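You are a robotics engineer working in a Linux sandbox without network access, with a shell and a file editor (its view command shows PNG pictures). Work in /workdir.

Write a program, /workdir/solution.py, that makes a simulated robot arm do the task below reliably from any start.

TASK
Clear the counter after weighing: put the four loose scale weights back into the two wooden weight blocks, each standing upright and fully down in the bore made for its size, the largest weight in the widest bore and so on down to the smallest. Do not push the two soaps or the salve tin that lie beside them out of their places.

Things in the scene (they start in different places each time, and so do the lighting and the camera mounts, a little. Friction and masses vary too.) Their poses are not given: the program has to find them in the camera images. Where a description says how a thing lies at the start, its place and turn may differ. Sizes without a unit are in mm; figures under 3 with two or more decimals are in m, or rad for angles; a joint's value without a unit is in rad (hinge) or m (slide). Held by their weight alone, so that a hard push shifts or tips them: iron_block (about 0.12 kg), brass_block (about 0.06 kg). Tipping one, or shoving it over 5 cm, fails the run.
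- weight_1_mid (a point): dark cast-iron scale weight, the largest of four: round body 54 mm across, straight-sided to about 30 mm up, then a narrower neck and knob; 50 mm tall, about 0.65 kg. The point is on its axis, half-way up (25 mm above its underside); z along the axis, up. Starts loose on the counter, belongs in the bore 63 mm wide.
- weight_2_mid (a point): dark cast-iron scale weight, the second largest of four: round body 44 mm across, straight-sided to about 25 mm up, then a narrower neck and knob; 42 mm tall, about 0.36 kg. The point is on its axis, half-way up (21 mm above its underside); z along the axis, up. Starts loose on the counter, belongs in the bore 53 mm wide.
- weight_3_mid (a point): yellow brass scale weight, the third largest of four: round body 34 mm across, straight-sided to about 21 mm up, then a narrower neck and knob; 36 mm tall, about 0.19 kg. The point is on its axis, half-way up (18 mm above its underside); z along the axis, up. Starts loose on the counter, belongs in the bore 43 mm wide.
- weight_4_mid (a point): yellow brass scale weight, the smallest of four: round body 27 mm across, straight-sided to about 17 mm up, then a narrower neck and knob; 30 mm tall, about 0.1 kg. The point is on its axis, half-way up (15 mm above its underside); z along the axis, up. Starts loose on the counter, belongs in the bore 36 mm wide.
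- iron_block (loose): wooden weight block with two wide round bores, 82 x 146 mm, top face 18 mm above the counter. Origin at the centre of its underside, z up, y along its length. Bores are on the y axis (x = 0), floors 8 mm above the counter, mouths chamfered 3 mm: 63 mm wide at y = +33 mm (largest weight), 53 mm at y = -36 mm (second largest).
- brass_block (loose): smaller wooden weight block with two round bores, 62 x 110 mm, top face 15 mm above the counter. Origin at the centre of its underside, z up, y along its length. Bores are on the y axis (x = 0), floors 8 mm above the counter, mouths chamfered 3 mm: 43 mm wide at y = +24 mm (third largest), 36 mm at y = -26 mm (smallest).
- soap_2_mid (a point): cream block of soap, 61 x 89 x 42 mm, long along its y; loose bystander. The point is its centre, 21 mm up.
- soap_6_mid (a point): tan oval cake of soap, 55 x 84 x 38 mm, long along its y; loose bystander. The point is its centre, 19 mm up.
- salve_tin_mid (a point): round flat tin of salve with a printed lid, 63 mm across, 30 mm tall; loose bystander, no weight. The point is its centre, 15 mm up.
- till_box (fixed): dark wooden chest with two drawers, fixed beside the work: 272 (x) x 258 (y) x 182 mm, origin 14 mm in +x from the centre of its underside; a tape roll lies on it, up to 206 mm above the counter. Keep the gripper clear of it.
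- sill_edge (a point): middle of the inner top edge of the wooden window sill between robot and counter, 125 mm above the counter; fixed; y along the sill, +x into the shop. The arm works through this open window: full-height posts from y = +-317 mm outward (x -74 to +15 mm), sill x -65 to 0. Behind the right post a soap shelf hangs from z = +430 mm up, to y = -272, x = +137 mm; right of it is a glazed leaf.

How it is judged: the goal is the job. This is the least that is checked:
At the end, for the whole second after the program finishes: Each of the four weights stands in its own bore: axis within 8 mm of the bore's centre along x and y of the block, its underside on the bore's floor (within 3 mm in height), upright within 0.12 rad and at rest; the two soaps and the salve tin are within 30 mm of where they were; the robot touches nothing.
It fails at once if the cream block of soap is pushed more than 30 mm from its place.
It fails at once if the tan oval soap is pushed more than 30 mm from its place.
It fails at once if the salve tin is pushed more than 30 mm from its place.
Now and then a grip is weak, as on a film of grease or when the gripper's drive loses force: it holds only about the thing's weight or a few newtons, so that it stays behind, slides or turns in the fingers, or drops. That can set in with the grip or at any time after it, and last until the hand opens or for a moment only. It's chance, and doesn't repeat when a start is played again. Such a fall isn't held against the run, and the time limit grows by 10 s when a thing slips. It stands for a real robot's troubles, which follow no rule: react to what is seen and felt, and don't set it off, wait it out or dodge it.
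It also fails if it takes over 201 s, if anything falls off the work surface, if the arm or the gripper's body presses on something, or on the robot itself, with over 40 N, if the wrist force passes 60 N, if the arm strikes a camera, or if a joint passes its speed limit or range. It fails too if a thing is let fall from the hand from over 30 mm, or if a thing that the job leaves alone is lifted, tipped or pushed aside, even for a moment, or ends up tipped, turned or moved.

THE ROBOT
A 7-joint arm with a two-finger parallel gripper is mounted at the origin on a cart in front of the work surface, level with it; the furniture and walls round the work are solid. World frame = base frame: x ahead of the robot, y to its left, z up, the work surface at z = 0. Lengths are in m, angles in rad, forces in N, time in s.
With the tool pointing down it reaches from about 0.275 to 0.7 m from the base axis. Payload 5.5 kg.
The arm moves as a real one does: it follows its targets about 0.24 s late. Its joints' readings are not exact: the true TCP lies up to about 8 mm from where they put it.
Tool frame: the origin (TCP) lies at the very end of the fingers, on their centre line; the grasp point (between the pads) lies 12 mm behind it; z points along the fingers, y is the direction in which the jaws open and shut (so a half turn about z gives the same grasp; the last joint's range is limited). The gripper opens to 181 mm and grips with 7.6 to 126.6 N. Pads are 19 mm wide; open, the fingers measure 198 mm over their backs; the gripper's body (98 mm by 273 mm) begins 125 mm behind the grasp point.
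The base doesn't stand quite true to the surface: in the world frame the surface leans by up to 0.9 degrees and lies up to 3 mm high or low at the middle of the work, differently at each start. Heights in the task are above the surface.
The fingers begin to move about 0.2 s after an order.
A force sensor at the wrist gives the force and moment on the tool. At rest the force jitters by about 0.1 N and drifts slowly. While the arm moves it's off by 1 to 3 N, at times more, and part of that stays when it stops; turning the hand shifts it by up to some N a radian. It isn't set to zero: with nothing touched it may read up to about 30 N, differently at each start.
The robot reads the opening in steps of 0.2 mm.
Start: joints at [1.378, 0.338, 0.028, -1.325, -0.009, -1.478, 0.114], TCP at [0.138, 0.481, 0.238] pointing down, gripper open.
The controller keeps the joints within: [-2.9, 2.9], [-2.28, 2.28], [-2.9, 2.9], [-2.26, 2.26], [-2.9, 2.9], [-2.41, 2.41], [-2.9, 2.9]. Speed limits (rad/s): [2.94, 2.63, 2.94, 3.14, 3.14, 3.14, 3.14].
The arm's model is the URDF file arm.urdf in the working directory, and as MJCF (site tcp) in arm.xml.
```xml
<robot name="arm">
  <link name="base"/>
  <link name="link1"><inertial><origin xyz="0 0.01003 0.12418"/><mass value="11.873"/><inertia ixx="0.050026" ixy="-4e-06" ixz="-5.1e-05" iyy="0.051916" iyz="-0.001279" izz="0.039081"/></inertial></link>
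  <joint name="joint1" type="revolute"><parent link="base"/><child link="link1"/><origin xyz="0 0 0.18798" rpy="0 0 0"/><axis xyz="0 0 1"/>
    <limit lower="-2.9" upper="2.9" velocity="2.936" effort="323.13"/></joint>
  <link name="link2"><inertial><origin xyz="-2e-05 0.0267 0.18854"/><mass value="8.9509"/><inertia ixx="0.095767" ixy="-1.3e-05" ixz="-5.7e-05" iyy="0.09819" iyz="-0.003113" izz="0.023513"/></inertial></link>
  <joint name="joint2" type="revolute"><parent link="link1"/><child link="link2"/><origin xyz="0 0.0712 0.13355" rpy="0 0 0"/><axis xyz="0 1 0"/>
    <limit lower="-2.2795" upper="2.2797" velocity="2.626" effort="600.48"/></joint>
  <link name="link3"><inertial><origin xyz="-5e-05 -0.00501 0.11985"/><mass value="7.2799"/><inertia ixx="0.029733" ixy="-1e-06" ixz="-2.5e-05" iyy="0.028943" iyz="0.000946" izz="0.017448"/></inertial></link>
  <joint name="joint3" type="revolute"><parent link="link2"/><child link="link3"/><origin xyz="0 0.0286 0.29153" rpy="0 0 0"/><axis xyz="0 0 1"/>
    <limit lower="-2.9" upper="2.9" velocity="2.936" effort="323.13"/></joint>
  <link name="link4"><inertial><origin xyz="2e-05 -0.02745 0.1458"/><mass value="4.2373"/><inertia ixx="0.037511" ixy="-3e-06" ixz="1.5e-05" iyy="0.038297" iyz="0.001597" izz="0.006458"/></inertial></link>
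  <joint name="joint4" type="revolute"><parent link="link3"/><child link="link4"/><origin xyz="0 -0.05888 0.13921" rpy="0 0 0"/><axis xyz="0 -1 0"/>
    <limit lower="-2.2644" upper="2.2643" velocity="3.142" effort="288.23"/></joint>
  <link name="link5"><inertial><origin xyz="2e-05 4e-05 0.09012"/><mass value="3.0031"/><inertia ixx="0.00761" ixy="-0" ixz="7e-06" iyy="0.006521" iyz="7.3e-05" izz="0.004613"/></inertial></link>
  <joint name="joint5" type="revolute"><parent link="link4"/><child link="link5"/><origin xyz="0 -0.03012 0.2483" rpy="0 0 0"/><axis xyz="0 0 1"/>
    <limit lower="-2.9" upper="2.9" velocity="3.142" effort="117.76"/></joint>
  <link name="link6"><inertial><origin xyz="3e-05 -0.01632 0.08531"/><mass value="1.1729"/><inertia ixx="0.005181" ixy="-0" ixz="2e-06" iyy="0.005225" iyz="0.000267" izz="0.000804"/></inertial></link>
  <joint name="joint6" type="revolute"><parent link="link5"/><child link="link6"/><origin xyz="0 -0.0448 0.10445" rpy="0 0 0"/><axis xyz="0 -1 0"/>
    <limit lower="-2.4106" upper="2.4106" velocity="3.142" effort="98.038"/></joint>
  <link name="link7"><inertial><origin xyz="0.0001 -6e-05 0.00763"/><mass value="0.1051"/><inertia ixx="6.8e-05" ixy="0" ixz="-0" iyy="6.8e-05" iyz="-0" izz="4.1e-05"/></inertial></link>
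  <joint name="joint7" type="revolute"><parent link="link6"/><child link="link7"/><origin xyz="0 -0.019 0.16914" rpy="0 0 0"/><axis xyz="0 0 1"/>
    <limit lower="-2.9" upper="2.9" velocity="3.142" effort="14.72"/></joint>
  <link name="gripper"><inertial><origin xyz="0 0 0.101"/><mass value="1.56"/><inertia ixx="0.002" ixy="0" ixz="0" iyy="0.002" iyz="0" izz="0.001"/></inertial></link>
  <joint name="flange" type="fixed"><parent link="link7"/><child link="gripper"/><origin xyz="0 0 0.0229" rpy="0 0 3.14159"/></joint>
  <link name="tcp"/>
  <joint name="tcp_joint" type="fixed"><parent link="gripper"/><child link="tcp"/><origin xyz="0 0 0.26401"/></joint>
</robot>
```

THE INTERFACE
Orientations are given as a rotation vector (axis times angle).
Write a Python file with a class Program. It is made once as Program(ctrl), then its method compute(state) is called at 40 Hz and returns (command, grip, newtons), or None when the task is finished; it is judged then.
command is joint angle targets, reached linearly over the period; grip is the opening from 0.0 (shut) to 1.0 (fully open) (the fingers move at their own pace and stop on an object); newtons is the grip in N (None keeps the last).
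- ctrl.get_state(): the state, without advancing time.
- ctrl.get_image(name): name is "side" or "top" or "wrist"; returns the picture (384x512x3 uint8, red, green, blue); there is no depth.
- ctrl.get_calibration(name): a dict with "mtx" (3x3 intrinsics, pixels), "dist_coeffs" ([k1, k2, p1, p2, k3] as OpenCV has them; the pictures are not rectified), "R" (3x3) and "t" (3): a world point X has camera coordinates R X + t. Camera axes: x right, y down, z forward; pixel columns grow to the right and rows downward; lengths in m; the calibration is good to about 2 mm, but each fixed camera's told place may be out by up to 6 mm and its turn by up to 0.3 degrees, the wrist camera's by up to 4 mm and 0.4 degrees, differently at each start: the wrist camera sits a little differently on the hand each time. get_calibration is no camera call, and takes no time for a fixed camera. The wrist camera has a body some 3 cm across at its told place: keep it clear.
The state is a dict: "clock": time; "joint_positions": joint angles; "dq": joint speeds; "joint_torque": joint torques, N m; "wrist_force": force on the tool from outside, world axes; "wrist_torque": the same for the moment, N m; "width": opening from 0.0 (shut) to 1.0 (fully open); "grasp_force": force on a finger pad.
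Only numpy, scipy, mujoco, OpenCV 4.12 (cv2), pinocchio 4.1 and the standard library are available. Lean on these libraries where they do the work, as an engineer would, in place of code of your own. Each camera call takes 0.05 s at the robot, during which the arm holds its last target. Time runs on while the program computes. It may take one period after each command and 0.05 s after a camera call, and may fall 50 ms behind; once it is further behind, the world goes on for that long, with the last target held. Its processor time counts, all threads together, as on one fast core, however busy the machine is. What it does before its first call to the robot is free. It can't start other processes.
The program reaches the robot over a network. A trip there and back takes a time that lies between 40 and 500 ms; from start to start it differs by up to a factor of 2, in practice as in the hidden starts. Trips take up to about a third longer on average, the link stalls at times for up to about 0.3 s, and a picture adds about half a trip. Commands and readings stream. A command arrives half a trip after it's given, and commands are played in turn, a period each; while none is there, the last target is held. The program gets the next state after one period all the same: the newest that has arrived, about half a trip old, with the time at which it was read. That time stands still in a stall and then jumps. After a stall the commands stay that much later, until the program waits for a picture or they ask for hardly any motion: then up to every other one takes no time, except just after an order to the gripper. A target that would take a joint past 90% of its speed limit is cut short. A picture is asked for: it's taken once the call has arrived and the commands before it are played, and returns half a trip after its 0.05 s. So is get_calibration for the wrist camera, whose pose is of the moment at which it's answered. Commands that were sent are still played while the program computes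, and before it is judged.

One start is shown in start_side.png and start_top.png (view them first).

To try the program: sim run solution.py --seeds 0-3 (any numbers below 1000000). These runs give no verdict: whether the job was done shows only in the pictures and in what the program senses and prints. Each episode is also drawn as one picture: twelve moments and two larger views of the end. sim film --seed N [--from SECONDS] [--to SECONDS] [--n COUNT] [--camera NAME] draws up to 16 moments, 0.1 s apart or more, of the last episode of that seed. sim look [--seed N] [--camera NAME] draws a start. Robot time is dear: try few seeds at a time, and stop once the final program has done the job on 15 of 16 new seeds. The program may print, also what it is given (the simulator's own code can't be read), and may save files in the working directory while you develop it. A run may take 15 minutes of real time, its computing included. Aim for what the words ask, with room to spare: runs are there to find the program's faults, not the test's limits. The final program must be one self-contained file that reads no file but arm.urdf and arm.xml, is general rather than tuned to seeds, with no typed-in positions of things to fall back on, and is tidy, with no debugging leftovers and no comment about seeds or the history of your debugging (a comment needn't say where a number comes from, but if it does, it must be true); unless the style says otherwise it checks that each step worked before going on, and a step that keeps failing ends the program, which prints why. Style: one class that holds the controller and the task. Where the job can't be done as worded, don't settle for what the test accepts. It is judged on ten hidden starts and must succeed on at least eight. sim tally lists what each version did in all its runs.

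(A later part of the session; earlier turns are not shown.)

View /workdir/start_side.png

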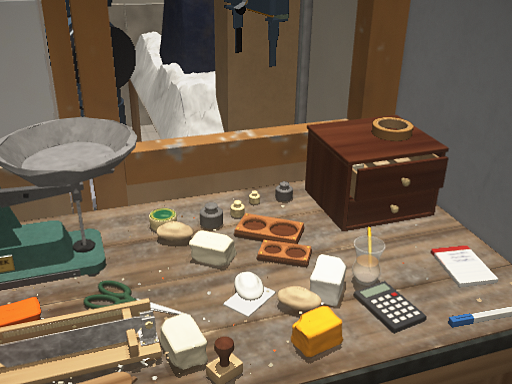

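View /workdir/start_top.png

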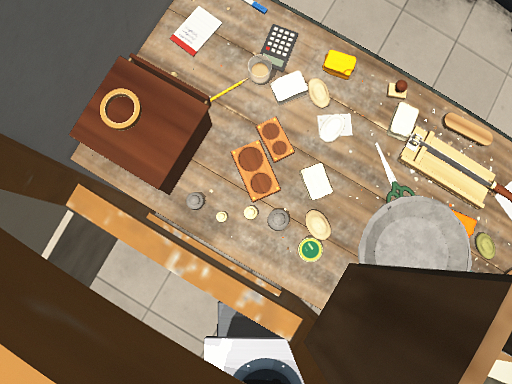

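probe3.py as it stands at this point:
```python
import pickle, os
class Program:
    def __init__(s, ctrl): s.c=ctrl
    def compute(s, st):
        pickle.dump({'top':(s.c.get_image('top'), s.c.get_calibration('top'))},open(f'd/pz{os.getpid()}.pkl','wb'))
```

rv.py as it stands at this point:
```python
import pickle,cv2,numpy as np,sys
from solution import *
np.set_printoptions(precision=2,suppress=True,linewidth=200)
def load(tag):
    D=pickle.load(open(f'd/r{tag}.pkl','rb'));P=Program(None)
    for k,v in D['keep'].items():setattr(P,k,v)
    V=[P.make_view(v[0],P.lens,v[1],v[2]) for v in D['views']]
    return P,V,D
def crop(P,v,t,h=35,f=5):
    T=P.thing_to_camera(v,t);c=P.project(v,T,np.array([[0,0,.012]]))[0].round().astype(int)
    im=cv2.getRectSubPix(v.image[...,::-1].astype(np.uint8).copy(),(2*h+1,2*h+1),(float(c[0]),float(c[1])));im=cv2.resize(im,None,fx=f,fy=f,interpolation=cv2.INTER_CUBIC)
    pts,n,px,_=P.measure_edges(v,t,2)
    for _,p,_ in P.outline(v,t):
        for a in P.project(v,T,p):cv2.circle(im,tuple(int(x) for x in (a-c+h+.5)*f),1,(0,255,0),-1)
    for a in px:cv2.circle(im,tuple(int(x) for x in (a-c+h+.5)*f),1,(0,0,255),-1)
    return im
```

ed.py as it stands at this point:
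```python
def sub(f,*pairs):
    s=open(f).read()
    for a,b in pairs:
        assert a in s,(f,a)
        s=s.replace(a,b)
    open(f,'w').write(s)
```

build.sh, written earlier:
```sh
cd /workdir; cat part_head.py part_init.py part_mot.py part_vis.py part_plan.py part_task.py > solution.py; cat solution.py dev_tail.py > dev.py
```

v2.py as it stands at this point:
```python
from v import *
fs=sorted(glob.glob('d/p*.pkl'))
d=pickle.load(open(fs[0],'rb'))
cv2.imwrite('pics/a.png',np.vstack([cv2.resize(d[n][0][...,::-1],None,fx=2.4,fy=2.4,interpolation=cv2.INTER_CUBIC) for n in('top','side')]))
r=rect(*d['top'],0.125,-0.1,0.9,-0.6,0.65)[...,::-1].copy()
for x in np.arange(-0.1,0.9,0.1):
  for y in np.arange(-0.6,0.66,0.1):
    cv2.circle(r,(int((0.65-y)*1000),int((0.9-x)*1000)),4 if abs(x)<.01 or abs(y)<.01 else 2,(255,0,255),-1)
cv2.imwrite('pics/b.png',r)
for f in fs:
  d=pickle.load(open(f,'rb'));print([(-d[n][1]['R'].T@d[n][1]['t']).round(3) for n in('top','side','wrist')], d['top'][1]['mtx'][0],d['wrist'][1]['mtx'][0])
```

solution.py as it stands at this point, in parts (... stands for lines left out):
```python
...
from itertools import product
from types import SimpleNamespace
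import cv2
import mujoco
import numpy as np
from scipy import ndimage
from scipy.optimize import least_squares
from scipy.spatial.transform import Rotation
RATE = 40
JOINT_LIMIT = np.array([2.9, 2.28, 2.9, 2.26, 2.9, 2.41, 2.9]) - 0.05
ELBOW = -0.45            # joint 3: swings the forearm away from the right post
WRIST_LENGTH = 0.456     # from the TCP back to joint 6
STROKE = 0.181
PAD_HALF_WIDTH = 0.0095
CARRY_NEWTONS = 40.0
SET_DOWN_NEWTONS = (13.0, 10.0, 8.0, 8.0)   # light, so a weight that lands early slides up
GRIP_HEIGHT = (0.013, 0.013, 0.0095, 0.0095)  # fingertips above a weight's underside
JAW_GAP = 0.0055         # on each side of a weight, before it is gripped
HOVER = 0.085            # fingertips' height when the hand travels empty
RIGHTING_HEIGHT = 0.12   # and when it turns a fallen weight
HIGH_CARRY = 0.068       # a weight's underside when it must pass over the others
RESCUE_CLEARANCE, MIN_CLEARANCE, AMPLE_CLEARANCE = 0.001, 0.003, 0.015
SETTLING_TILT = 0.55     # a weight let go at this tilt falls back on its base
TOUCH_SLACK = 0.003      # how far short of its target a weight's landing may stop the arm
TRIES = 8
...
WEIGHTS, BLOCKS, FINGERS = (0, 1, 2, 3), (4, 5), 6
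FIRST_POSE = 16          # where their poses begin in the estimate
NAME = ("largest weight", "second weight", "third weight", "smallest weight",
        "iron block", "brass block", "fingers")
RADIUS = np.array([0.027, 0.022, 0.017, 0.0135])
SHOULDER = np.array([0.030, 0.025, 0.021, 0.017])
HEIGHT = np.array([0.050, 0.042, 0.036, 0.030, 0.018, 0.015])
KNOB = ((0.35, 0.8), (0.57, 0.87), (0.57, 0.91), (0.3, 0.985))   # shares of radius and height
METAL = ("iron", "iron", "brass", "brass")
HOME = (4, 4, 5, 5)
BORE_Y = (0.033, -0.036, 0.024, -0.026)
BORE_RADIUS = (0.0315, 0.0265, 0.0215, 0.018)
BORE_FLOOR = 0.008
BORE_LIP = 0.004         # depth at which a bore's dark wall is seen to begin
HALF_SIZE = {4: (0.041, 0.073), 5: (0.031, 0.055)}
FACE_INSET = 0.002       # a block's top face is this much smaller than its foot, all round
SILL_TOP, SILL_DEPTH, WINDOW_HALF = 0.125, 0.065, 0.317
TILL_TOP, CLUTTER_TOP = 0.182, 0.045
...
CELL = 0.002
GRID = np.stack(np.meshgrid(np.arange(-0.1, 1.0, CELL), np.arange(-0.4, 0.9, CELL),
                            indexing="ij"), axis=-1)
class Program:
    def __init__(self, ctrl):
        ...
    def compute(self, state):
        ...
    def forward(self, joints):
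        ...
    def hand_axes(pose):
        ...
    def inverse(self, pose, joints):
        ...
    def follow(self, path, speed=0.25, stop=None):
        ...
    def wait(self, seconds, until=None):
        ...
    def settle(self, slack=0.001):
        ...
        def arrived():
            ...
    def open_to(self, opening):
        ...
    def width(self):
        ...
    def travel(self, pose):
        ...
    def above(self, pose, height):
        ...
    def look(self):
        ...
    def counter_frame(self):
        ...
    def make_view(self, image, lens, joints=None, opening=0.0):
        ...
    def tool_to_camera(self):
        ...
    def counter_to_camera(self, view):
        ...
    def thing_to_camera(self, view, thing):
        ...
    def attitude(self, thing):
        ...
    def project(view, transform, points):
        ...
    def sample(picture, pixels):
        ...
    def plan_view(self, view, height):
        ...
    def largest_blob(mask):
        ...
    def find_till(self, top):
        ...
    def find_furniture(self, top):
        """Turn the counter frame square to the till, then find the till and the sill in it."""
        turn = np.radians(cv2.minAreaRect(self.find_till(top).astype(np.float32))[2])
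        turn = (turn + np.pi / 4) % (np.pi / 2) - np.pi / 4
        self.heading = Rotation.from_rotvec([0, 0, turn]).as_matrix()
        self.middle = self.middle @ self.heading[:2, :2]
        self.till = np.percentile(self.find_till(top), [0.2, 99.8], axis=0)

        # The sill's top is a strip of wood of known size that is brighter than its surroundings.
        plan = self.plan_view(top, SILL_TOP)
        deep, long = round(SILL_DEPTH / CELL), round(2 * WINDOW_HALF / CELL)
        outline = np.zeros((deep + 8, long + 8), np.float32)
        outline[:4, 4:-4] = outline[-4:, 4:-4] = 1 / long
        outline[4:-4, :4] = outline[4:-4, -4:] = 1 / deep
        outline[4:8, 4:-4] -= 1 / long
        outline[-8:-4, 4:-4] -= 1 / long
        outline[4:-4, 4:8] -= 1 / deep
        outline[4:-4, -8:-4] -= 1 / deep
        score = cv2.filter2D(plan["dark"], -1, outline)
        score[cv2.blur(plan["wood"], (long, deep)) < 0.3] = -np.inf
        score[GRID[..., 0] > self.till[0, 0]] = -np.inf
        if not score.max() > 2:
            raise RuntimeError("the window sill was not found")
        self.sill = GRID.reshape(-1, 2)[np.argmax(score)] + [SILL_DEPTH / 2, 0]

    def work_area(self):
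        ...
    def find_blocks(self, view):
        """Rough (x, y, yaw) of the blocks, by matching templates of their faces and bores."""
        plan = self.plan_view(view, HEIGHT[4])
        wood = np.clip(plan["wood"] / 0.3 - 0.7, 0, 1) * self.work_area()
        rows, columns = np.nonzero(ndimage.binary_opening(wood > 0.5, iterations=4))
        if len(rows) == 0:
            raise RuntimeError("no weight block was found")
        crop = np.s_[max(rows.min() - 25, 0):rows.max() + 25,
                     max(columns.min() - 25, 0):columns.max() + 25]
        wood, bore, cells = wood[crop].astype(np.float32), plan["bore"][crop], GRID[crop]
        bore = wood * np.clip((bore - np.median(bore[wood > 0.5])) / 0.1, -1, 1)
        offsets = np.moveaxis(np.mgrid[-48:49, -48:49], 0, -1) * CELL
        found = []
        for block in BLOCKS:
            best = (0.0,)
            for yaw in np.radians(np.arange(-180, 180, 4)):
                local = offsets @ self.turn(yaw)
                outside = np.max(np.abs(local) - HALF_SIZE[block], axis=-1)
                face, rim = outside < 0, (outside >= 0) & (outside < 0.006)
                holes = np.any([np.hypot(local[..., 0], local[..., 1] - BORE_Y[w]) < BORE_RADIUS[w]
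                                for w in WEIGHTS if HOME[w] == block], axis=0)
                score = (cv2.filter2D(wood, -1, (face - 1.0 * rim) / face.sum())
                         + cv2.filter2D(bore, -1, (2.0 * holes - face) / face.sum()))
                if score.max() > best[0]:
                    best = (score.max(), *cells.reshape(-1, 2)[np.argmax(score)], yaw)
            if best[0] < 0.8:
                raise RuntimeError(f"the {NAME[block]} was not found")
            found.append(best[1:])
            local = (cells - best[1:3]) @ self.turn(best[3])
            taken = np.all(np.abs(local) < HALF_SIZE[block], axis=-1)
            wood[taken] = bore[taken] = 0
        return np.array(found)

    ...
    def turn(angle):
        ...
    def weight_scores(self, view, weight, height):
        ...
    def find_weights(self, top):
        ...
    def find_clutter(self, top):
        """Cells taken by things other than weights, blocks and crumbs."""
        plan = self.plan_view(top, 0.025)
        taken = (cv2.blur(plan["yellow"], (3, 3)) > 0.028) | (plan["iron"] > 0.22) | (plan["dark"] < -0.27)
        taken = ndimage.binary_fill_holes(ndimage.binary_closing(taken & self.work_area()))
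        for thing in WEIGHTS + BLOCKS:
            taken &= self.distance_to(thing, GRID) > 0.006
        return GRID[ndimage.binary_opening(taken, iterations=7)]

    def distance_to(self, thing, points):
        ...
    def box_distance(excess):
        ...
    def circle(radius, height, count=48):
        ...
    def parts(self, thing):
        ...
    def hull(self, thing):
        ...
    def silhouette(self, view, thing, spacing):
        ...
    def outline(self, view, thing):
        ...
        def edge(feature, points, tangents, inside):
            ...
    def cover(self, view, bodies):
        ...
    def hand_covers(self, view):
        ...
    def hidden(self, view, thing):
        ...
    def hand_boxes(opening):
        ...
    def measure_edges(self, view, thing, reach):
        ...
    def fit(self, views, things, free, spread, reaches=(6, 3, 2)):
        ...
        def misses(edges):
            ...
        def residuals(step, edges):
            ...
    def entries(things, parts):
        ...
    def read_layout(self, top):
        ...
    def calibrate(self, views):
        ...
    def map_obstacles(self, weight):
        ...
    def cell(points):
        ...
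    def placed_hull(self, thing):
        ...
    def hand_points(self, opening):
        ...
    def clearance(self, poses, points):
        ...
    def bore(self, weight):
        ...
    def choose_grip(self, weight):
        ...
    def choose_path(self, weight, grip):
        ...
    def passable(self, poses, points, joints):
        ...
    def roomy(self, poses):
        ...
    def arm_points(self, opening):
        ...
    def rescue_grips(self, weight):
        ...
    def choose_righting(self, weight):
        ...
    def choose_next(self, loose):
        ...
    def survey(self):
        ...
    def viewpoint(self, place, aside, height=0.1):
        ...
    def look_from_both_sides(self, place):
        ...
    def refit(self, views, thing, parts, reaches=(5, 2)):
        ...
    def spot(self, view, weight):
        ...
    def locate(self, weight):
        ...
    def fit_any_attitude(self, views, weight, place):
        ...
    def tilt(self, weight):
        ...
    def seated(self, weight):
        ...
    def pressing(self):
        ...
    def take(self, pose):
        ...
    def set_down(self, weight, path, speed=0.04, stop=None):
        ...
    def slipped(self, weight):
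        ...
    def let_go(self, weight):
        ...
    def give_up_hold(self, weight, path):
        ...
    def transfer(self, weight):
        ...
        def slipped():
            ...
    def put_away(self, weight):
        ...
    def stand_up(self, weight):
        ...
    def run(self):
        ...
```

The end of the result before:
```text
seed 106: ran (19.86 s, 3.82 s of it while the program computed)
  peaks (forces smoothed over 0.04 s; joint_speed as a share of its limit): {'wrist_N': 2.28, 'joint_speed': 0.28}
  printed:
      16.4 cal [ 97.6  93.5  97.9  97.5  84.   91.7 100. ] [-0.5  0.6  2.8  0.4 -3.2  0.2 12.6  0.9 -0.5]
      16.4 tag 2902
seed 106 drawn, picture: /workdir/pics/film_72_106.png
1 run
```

```bash
cd /workdir; sim run probe3.py --seeds 106 | tail -1; cat > t14.py <<'E'
from rv import *
import glob,os
f=max(glob.glob('d/pz*'),key=os.path.getmtime);print(f)
P=Program(None);v=P.make_view(*pickle.load(open(f,'rb'))['top']);P.read_layout(v);pl=P.plan_view(v,.025)
im=P.sample(v.image,P.project(v,P.counter_to_camera(v),np.dstack([GRID,np.full(GRID.shape[:2],.02)])))[...,::-1].astype(np.uint8).copy()
a=im.copy();a[P.cell(P.clutter)]=(255,120,0)
m=lambda x:np.dstack([x*255]*3).astype(np.uint8)
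T=[x[150:450,200:480] for x in (im,a,m(cv2.blur(pl['yellow'],(3,3))>.028),m(pl['iron']>.22),m(pl['dark']<-.27),m(v.features['dark'].min()*0+P.sample(v.image[...,1].copy(),P.project(v,P.counter_to_camera(v),np.dstack([GRID,np.full(GRID.shape[:2],.02)])))>225))]
cv2.imwrite('pics/a.png',cv2.resize(np.vstack([np.hstack(T[:3]),np.hstack(T[3:])]),None,fx=1.7,fy=1.7))
E
python t14.py
```

View /workdir/pics/a.png

```text
1 run
d/pz2937.pkl
```

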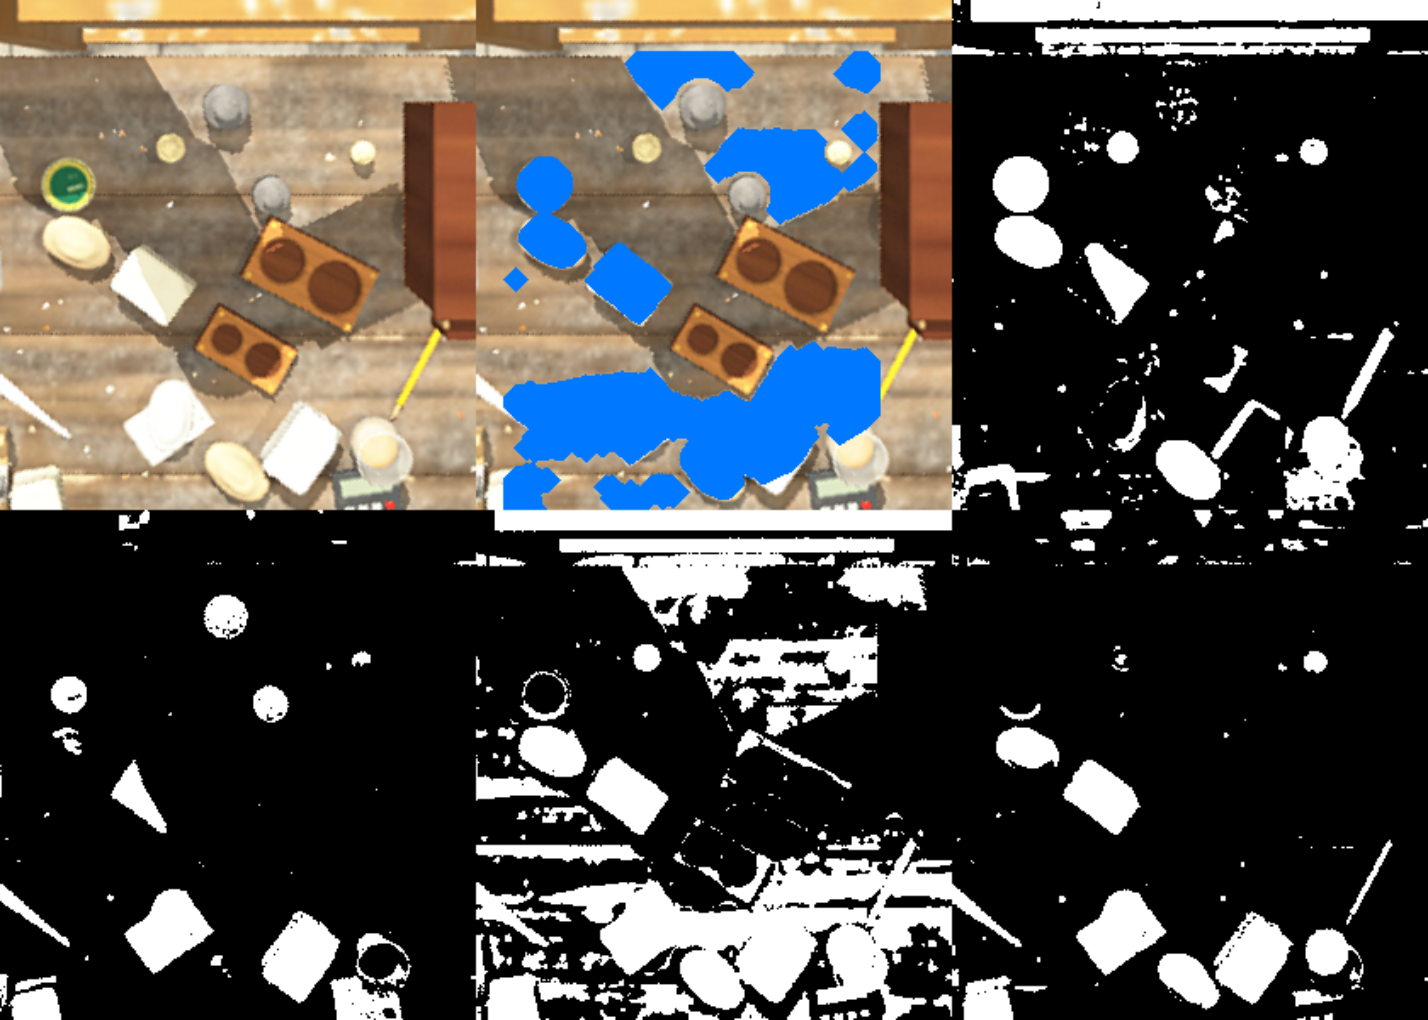

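```bash
cd /workdir; python - <<'E'
from ed import sub
sub('part_vis.py',(' | (plan["iron"] > 0.22) | (plan["dark"] < -0.27)',' | (plan["iron"] > 0.22)'))
E
sh build.sh; sim run probe3.py --seeds 200-229 | tail -1; cat > t15.py <<'E'
import pickle,glob,os,cv2,numpy as np
src=open('solution.py').read().replace("        if not score.max() > 2:","        self.ss=score.max()\n        if not score.max() > 2:").replace("            found.append(best[1:])","            found.append(best[1:]);self.bs=getattr(self,'bs',[])+[best[0]]")
exec(src)
np.set_printoptions(precision=2,suppress=True,linewidth=200)
T=[];S=[]
for f in sorted(glob.glob('d/p*.pkl'),key=os.path.getmtime):
    d=pickle.load(open(f,'rb'));P=Program(None);v=P.make_view(*d['top'])
    try:P.read_layout(v)
    except RuntimeError as e: print(f,e,P.ss);cv2.imwrite('pics/bad.png',d['top'][0][...,::-1]);continue
    ws=[float(P.weight_scores(v,w,.7*SHOULDER[w])[P.cell(P.pose[w])]) for w in WEIGHTS]
    S.append([P.ss,*P.bs,*ws,*(P.sill*1000),(P.till-P.sill)[0,1]*1000,len(P.clutter),max(np.hypot(*P.bore(w)[:2]) for w in WEIGHTS)*1000,min(P.till[0,1]-P.bore(w)[1] for w in WEIGHTS)*1000])
    im=P.sample(v.image,P.project(v,P.counter_to_camera(v),np.dstack([GRID,np.full(GRID.shape[:2],.02)])))[...,::-1].astype(np.uint8).copy()
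    c=lambda p:tuple(int(x) for x in np.round((p-GRID[0,0])/CELL)[::-1])
    im[P.cell(P.clutter)]=im[P.cell(P.clutter)]*.4+np.array((255,120,0))*.6
    for w in WEIGHTS:
        cv2.circle(im,c(P.pose[w,:2]),int(RADIUS[w]/CELL)+1,[(0,0,255),(0,255,0)][w%2],1)
        cv2.circle(im,c(P.bore(w)[:2]),int(BORE_RADIUS[w]/CELL),[(0,0,255),(0,255,0)][w%2],1)
    T.append(im[160:410,200:480])
S=np.array(S);print(len(S));print(S.min(0));print(np.median(S,0));print(S.max(0));print(np.sort(S[:,0])[:8])
T=T[-30:] if len(T)<55 else T[24:54];cv2.imwrite('pics/a.png',np.vstack([np.hstack(T[i:i+6]) for i in range(0,30,6)]))
E
OMP_NUM_THREADS=1 python t15.py
```

View /workdir/pics/a.png

```text
30 run
55
[   4.76    1.53    1.52    0.78    0.82    0.79    0.78  224.5   342.    128.   7041.    649.9    53.85]
[   9.36    1.74    1.68    0.9     0.89    0.87    0.87  230.5   352.    130.   7575.    699.17  100.86]
[  13.64    1.8     1.72    0.95    0.94    0.94    0.93  242.5   362.    132.   8138.    737.23  176.86]
[4.76 4.89 5.01 6.   6.   6.48 7.11 7.28]
```

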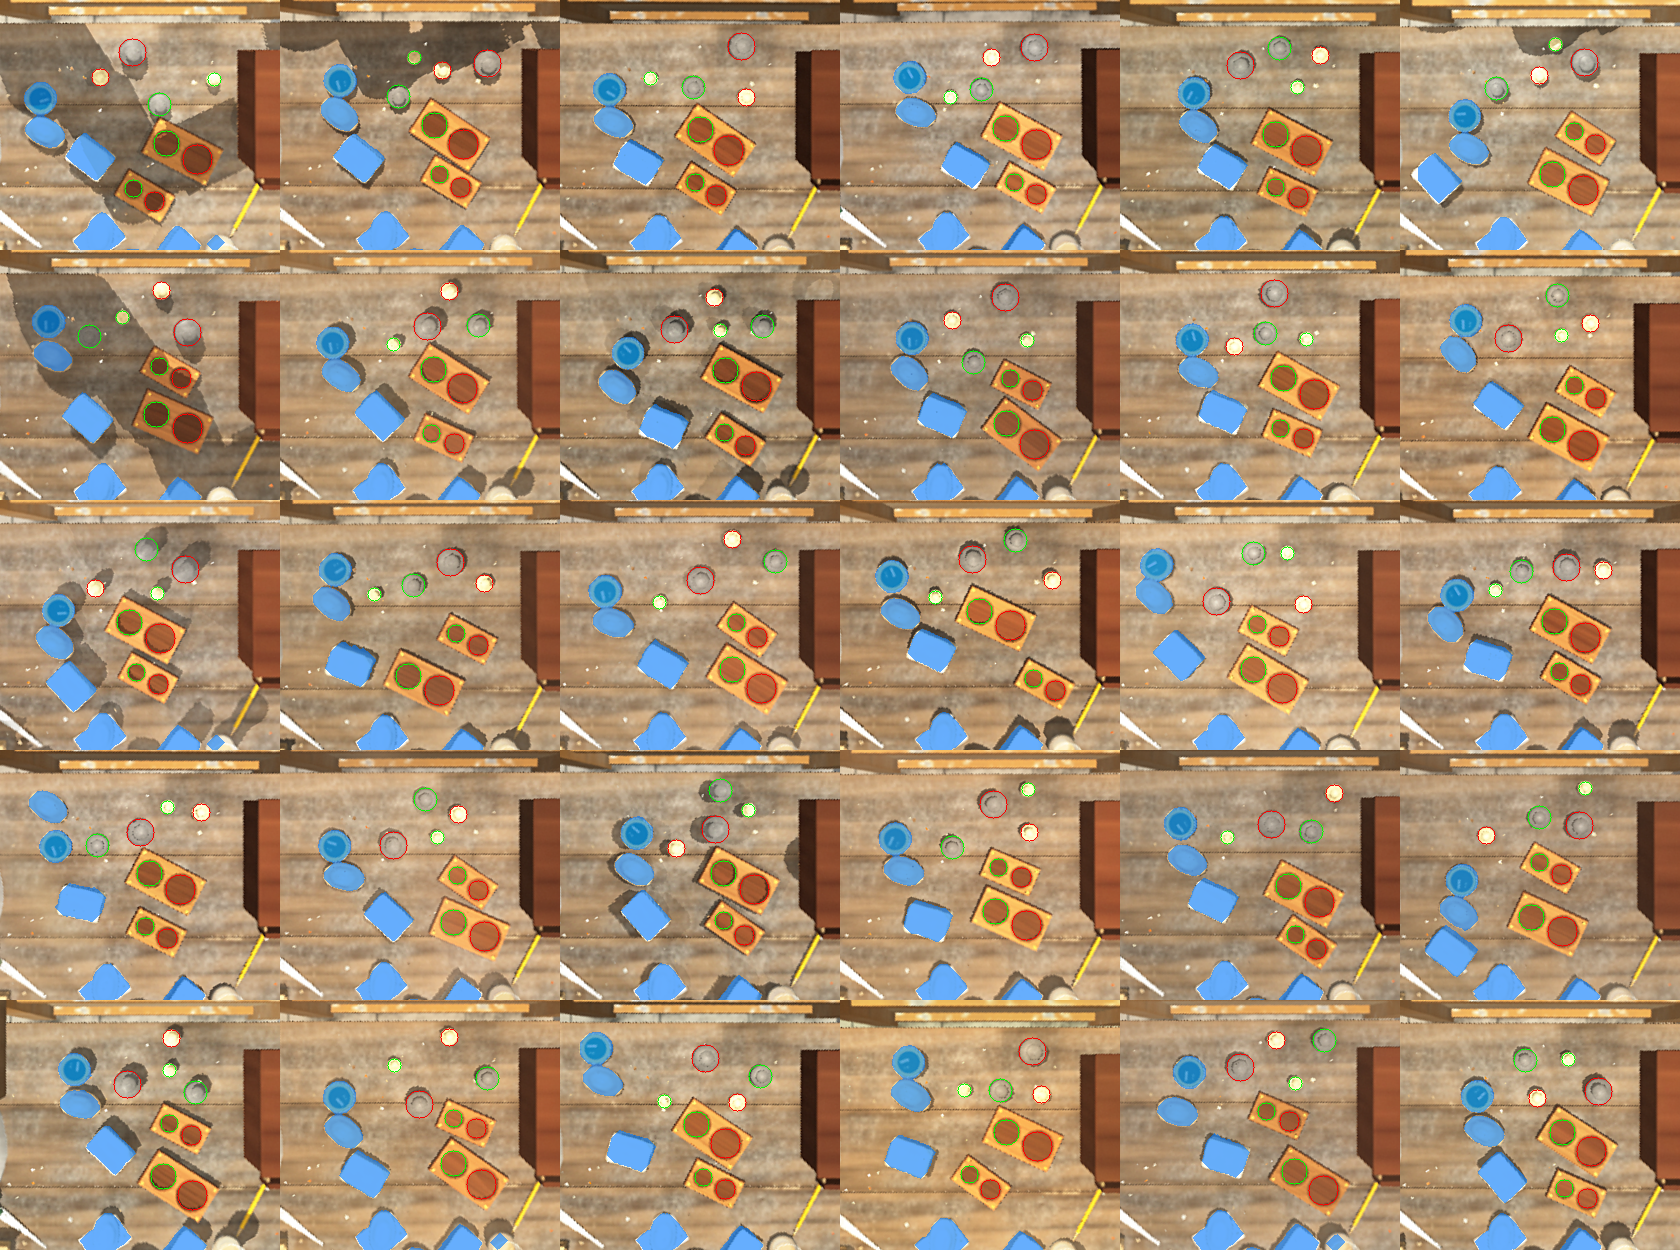

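```bash
cd /workdir; python - <<'E'
from ed import sub
sub('part_vis.py',("        return GRID[ndimage.binary_opening(taken, iterations=7)]","        solid = ndimage.binary_opening(taken, iterations=7)\n        return GRID[ndimage.binary_dilation(solid, iterations=4, mask=taken)]"))
E
sh build.sh; OMP_NUM_THREADS=1 python t15.py; sim run solution.py --seeds 300-307
```

```text
55
[   4.76    1.53    1.52    0.78    0.82    0.79    0.78  224.5   342.    128.   7382.    649.9    53.85]
[   9.36    1.74    1.68    0.9     0.89    0.87    0.87  230.5   352.    130.   7862.    699.17  100.86]
[  13.64    1.8     1.72    0.95    0.94    0.94    0.93  242.5   362.    132.   8511.    737.23  176.86]
[4.76 4.89 5.01 6.   6.   6.48 7.11 7.28]
seed 300: ran (85.68 s, 4.72 s of it while the program computed)
  peaks (forces smoothed over 0.04 s; joint_speed as a share of its limit): {'wrist_N': 15.12, 'joint_speed': 0.36}
  printed:
    All four weights stand in their bores.
seed 301: ran (77.91 s, 4.81 s of it while the program computed)
  peaks (forces smoothed over 0.04 s; joint_speed as a share of its limit): {'wrist_N': 31.79, 'joint_speed': 0.29}
  printed:
    All four weights stand in their bores.
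seed 302: ran (84.32 s, 4.74 s of it while the program computed)
  peaks (forces smoothed over 0.04 s; joint_speed as a share of its limit): {'wrist_N': 8.51, 'joint_speed': 0.28}
  printed:
    All four weights stand in their bores.
seed 303: ran (88.18 s, 4.91 s of it while the program computed)
  peaks (forces smoothed over 0.04 s; joint_speed as a share of its limit): {'wrist_N': 8.72, 'joint_speed': 0.3}
  printed:
    All four weights stand in their bores.
seed 304: ran (80.1 s, 4.83 s of it while the program computed)
  peaks (forces smoothed over 0.04 s; joint_speed as a share of its limit): {'wrist_N': 7.53, 'joint_speed': 0.29}
  printed:
    All four weights stand in their bores.
seed 305: ran (107.79 s, 5.83 s of it while the program computed)
  peaks (forces smoothed over 0.04 s; joint_speed as a share of its limit): {'wrist_N': 18.51, 'joint_speed': 0.3}
  printed:
    The second weight slipped; looking for it.
    The smallest weight was held too weakly; looking for it.
    All four weights stand in their bores.
seed 306: ran (83.19 s, 4.53 s of it while the program computed)
  peaks (forces smoothed over 0.04 s; joint_speed as a share of its limit): {'wrist_N': 7.69, 'joint_speed': 0.34}
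  printed:
    All four weights stand in their bores.
seed 307: ran (78.13 s, 4.84 s of it while the program computed)
  peaks (forces smoothed over 0.04 s; joint_speed as a share of its limit): {'wrist_N': 23.8, 'joint_speed': 0.33}
  printed:
    All four weights stand in their bores.
seed 300 drawn, picture: /workdir/pics/film_111_300.png
seed 301 drawn, picture: /workdir/pics/film_111_301.png
seed 302 drawn, picture: /workdir/pics/film_111_302.png
seed 303 drawn, picture: /workdir/pics/film_111_303.png
seed 304 drawn, picture: /workdir/pics/film_111_304.png
seed 305 drawn, picture: /workdir/pics/film_111_305.png
seed 306 drawn, picture: /workdir/pics/film_111_306.png
seed 307 drawn, picture: /workdir/pics/film_111_307.png
8 run
```

```bash
cd /workdir; sim run solution.py --seeds 308-315
```

```bash
cd /workdir; sim run dev.py --seeds 301; cat > t16.py <<'E'
from rv import *
import glob,os
f=max(glob.glob('d/r*'),key=os.path.getmtime);P,V,D=load(f[3:-4]);L=D['log']
k=np.argmax(L[:,5]);L[:,6:9]*=1000;print(L[k-60:k+16:4].round(1))
for v in D['views']:print(round(v[4],1),(v[3][16:].reshape(6,6)[4:,2]*1000),end=' ')
E
python t16.py
```

```text
seed 308: ran (90.5 s, 5.02 s of it while the program computed)
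  peaks (forces smoothed over 0.04 s; joint_speed as a share of its limit): {'wrist_N': 33.04, 'joint_speed': 0.31}
  printed:
    All four weights stand in their bores.
seed 309: ran (89.48 s, 4.8 s of it while the program computed)
  peaks (forces smoothed over 0.04 s; joint_speed as a share of its limit): {'wrist_N': 10.6, 'joint_speed': 0.29}
  printed:
    All four weights stand in their bores.
seed 310: ran (81.69 s, 4.94 s of it while the program computed)
  peaks (forces smoothed over 0.04 s; joint_speed as a share of its limit): {'wrist_N': 17.76, 'joint_speed': 0.3}
  printed:
    All four weights stand in their bores.
seed 311: ran (100.07 s, 5.33 s of it while the program computed)
  peaks (forces smoothed over 0.04 s; joint_speed as a share of its limit): {'wrist_N': 8.64, 'joint_speed': 0.32}
  printed:
    The smallest weight was held too weakly; looking for it.
    All four weights stand in their bores.
seed 312: ran (84.44 s, 4.58 s of it while the program computed)
  peaks (forces smoothed over 0.04 s; joint_speed as a share of its limit): {'wrist_N': 8.41, 'joint_speed': 0.29}
  printed:
    All four weights stand in their bores.
seed 313: ran (80.76 s, 4.97 s of it while the program computed)
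  peaks (forces smoothed over 0.04 s; joint_speed as a share of its limit): {'wrist_N': 22.86, 'joint_speed': 0.29}
  printed:
    All four weights stand in their bores.
seed 314: ran (80.73 s, 4.85 s of it while the program computed)
  peaks (forces smoothed over 0.04 s; joint_speed as a share of its limit): {'wrist_N': 25.01, 'joint_speed': 0.3}
  printed:
    All four weights stand in their bores.
seed 315: ran (78.22 s, 4.82 s of it while the program computed)
  peaks (forces smoothed over 0.04 s; joint_speed as a share of its limit): {'wrist_N': 6.76, 'joint_speed': 0.3}
  printed:
    All four weights stand in their bores.
seed 308 drawn, picture: /workdir/pics/film_119_308.png
seed 309 drawn, picture: /workdir/pics/film_119_309.png
seed 310 drawn, picture: /workdir/pics/film_119_310.png
seed 311 drawn, picture: /workdir/pics/film_119_311.png
seed 312 drawn, picture: /workdir/pics/film_119_312.png
seed 313 drawn, picture: /workdir/pics/film_119_313.png
seed 314 drawn, picture: /workdir/pics/film_119_314.png
seed 315 drawn, picture: /workdir/pics/film_119_315.png
8 run
```

```text
seed 301: ran (78.49 s, 5.61 s of it while the program computed)
  peaks (forces smoothed over 0.04 s; joint_speed as a share of its limit): {'wrist_N': 8.44, 'joint_speed': 0.29}
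  printed:
      15.0 cal [ 97.7  95.5  85.9  88.5  86.5  90.7 100. ] [ 0.8  1.3  0.2 -1.9 -4.7  0.4 -7.2 13.6 -1.5]
      15.0 plan 0 tip 13.0 yaw/lean [0. 0.] room [21.7 18. ] z 53 len 253
      30.9 plan 1 tip 13.0 yaw/lean [0. 0.] room [26.2 18. ] z 45 len 265
      45.4 plan 2 tip 9.5 yaw/lean [0. 0.] room [34.5 15. ] z 40 len 247
      55.7   refit 5 True 63 [-0.2 -0.1  0.4] 
      59.6 plan 3 tip 9.5 yaw/lean [0. 0.] room [43. 15.] z 40 len 140
      62.4   refit 3 True 64 [ 0.1 -0.6  0. ] [ -87.9 -110.    -8.4]
      68.7   refit 5 True 63 [0.2 0.2 0.5] 
      72.6   refit 3 True 66 [ 0.6 -0.4  0. ] [ 0.6 -0.4  0. ]
    All four weights stand in their bores.
      77.0 tag 3575
seed 301 drawn, picture: /workdir/pics/film_120_301.png
1 run
[[   2.2  181.     0.    -1.3   -6.8    5.9 -116.5  483.4  238.     0.2    0.   181.    40. ]
 [   2.4  181.     0.    -1.3   -6.8    6.  -107.4  479.9  237.9    0.2    0.   181.    40. ]
 [   2.5  181.     0.    -1.1   -6.9    5.9  -93.3  474.5  237.8    0.2    0.   181.    40. ]
 [   2.6  181.     0.    -1.1   -6.7    5.9  -74.5  467.3  237.6    0.2    0.   181.    40. ]
 [   2.7  181.     0.    -1.5   -7.     6.2  -51.3  458.4  237.3    0.2    0.   181.    40. ]
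 [   2.8  181.     0.    -1.9   -5.8    6.6  -24.1  447.9  237.1    0.2    0.   181.    40. ]
 [   2.8  181.     0.    -2.3   -6.2    6.4    6.6  436.1  236.7    0.2    0.   181.    40. ]
 [   3.   181.     0.    -1.9   -6.4    6.4   40.3  423.2  236.4    0.2    0.   181.    40. ]
 [   3.   181.     0.    -2.3   -5.5    6.6   76.3  409.4  236.     0.2    0.   181.    40. ]
 [   3.2  181.     0.    -2.1   -6.7    4.5  114.   394.9  235.6    0.1    0.   181.    40. ]
 [   3.3  181.     0.    -1.6   -7.6    5.6  152.8  380.   235.2    0.1    0.   181.    40. ]
 [   3.4  181.     0.    -1.9   -6.7    5.7  191.9  365.   234.8    0.1    0.   181.    40. ]
 [   3.5  181.     0.    -1.1   -6.6    6.7  230.7  350.1  234.4    0.1    0.   181.    40. ]
 [   3.6  181.     0.    -1.1   -6.     6.4  268.4  335.6  234.     0.1    0.   181.    40. ]
 [   3.7  181.     0.    -0.3   -6.6    7.3  304.5  321.8  233.7    0.1    0.   181.    40. ]
 [   3.8  181.     0.    -1.2   -5.7    7.8  338.1  308.8  233.3    0.1    0.   181.    40. ]
 [   3.9  181.     0.    -2.7   -6.7    4.3  368.8  297.   233.     0.     0.   181.    40. ]
 [   4.   181.     0.    -1.8   -5.3    6.9  396.   286.6  232.7    0.     0.   181.    40. ]
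 [   4.1  181.     0.    -1.7   -7.     6.1  419.2  277.7  232.5    0.     0.   181.    40. ]]
6.4 [0. 0.] 8.6 [0. 0.] 10.6 [0. 0.] 13.0 [0. 0.] 15.0 [0. 0.] 19.1 [0. 0.] 26.7 [0. 0.] 30.9 [0.95 0.  ] 34.0 [0.95 0.  ] 41.6 [0.95 0.  ] 45.4 [0.94 0.  ] 48.4 [0.94 0.  ] 55.7 [0.94 0.  ] 59.6 [0.94 0.4 ] 62.4 [0.94 0.4 ] 68.7 [0.94 0.4 ] 72.6 [0.94 0.86] 74.5 [0.94 0.86] 77.0 [0.94 0.86]
```

```bash
cd /workdir; python - <<'E'
import cv2,numpy as np
T=[]
for s in range(300,316):
    im=cv2.imread(f'pics/film_{111 if s<308 else 119}_{s}.png')
    t=cv2.resize(im[735:985,40:400],None,fx=1.15,fy=1.15,interpolation=cv2.INTER_CUBIC);cv2.putText(t,str(s),(4,18),0,.6,(0,255,255),2);T.append(t)
cv2.imwrite('pics/a.png',np.vstack([np.hstack(T[i:i+4]) for i in range(0,16,4)]))
T=[]
for s in range(300,316):
    im=cv2.imread(f'pics/film_{111 if s<308 else 119}_{s}.png')
    T.append(cv2.resize(np.hstack([im[105:185,70:205],im[555:635,970:1105]]),None,fx=2,fy=2,interpolation=cv2.INTER_CUBIC))
T+= [T[0]*0]*2
cv2.imwrite('pics/b.png',np.vstack([np.hstack(T[i:i+3]) for i in range(0,18,3)]))
E
sim tally solution.py; grep -n -i -E "seed|debug|pickle|open\(" solution.py; wc -l solution.py
```

View /workdir/pics/a.png

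View /workdir/pics/b.png

```text
versions 1-5: 62 runs
version 6, touch.py: 3 runs, on seeds 3-5; peak wrist force 16 N, highest fall 0 mm, largest shift of a thing to be left alone 0 mm
version 7, dev.py: 3 runs, on seeds 0-2; peak wrist force 13 N, highest fall 0 mm, largest shift of a thing to be left alone 0 mm
version 8, dev.py: 8 runs, on seeds 0,7,9,14,16-17,20,23; peak wrist force 2 N, highest fall 0 mm, largest shift of a thing to be left alone 0 mm
version 9, dev.py: 4 runs, on seeds 0,14,17,20; peak wrist force 11 N, highest fall 0 mm, largest shift of a thing to be left alone 0 mm
version 10, drop.py: 4 runs, on seeds 7,9,14,20; peak wrist force 8 N, highest fall 3 mm, largest shift of a thing to be left alone 4 mm
version 11, drop.py: 3 runs, on seeds 7,9,14; peak wrist force 38 N, highest fall 5 mm, largest shift of a thing to be left alone 6 mm
version 12, drop.py: 4 runs, on seeds 7,14,16,23; peak wrist force 17 N, highest fall 4 mm, largest shift of a thing to be left alone 0 mm
version 13, drop.py: 3 runs, on seeds 30-32; peak wrist force 17 N, highest fall 4 mm, largest shift of a thing to be left alone 0 mm
version 14, solution.py: 8 runs, on seeds 100-107; peak wrist force 15 N, highest fall 15 mm, largest shift of a thing to be left alone 0 mm
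version 15, sv.py: 1 runs, on seeds 106; peak wrist force 2 N, highest fall 0 mm, largest shift of a thing to be left alone 0 mm
version 16, solution.py as it stands: 16 runs, on seeds 300-315; peak wrist force 33 N, highest fall 0 mm, largest shift of a thing to be left alone 0 mm
version 17, dev.py: 1 runs, on seeds 301; peak wrist force 8 N, highest fall 0 mm, largest shift of a thing to be left alone 0 mm
141:            seed = self.joints.copy()
142:            seed[2] = first_elbow + share * (ELBOW - first_elbow)
143:            joints = self.inverse(pose, seed)
1031 solution.py
```

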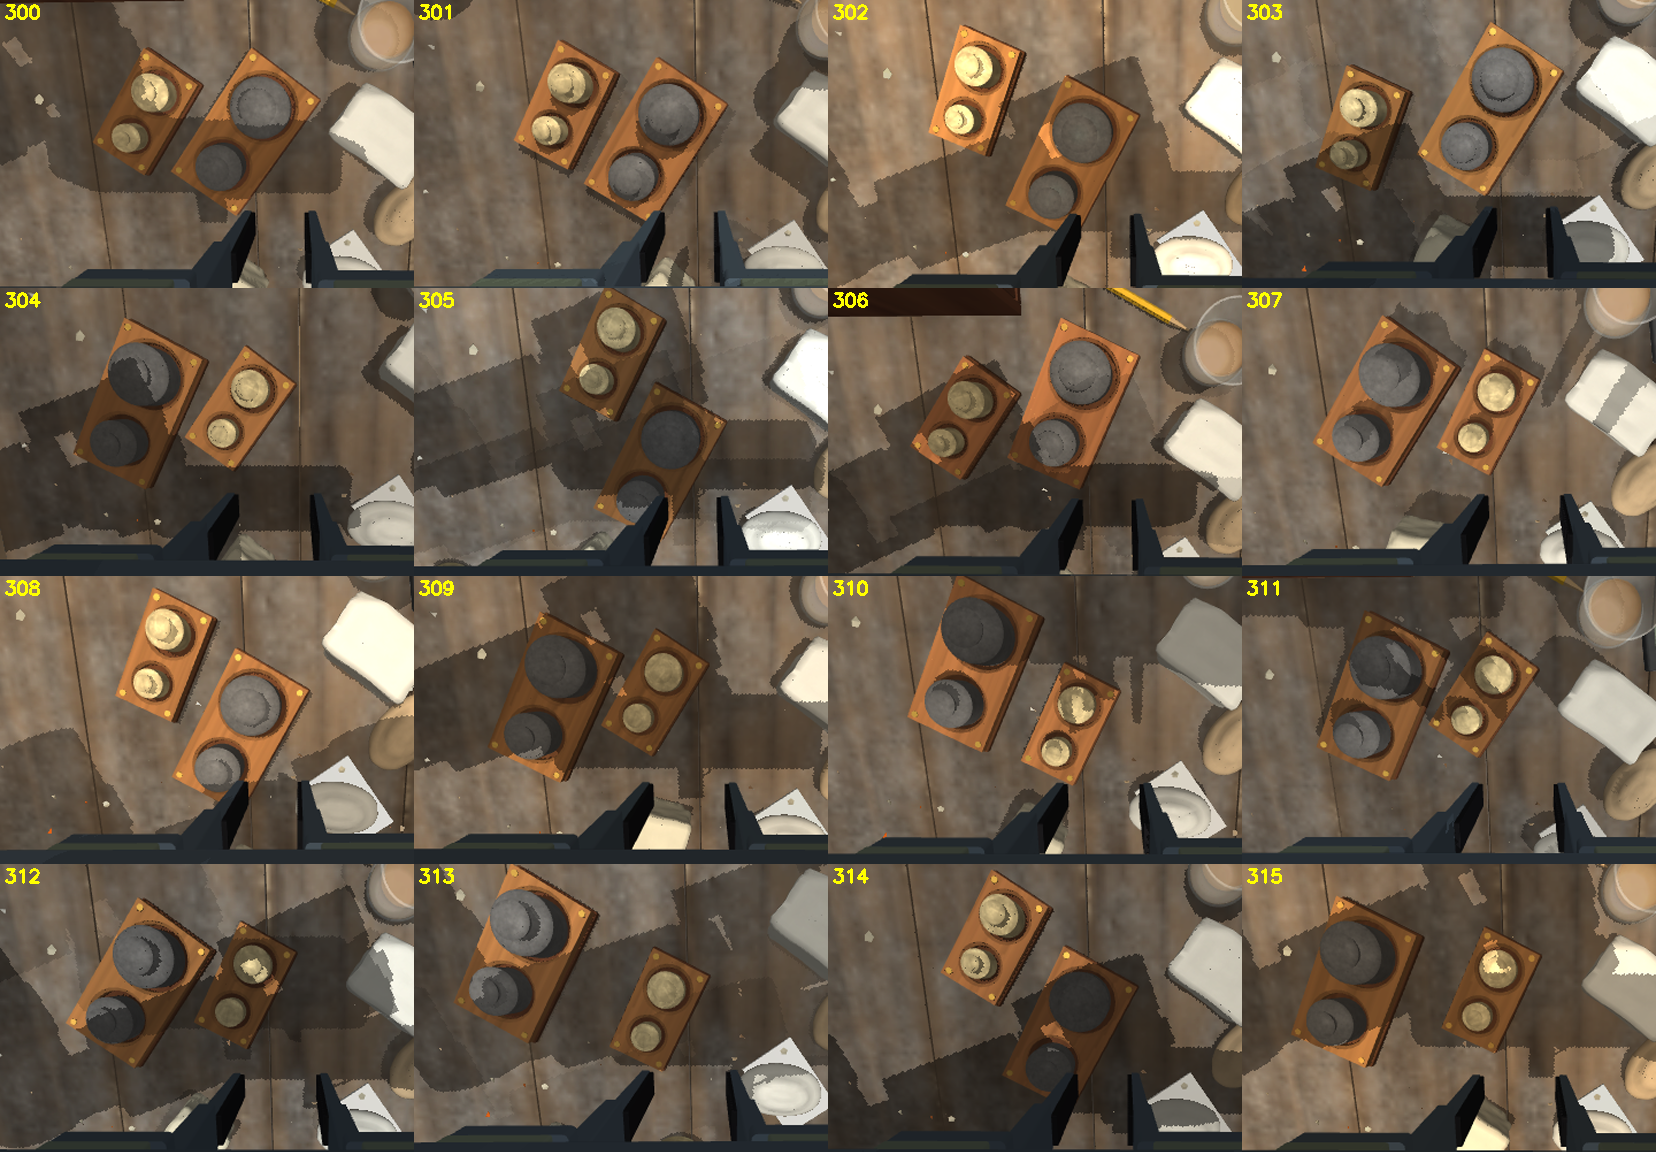

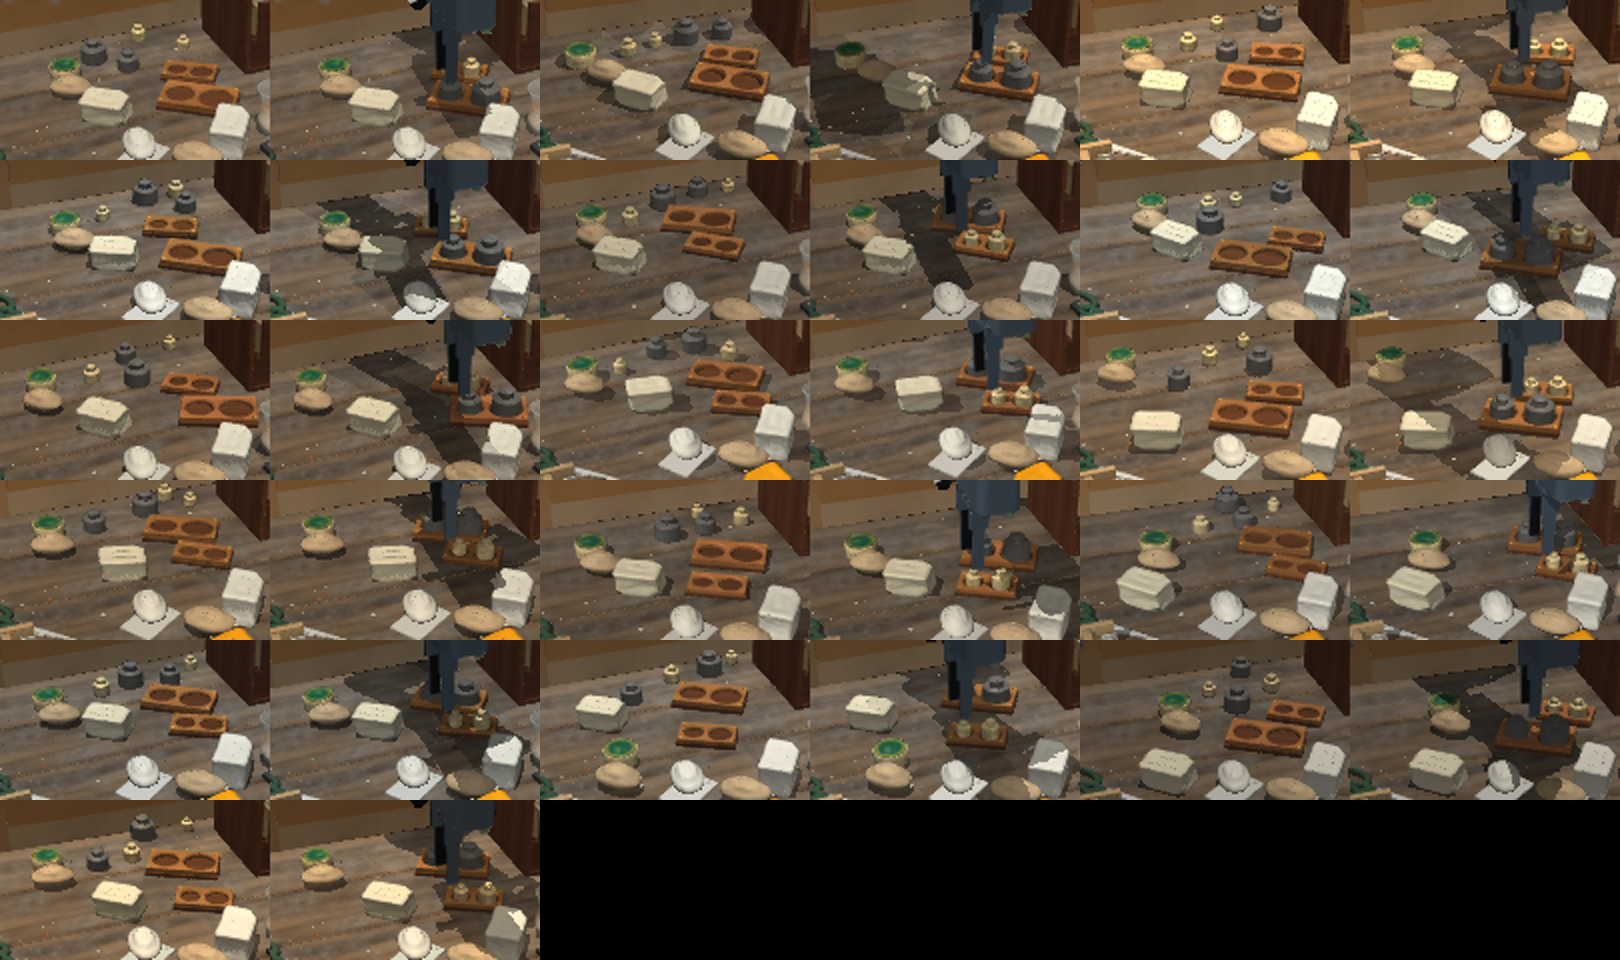

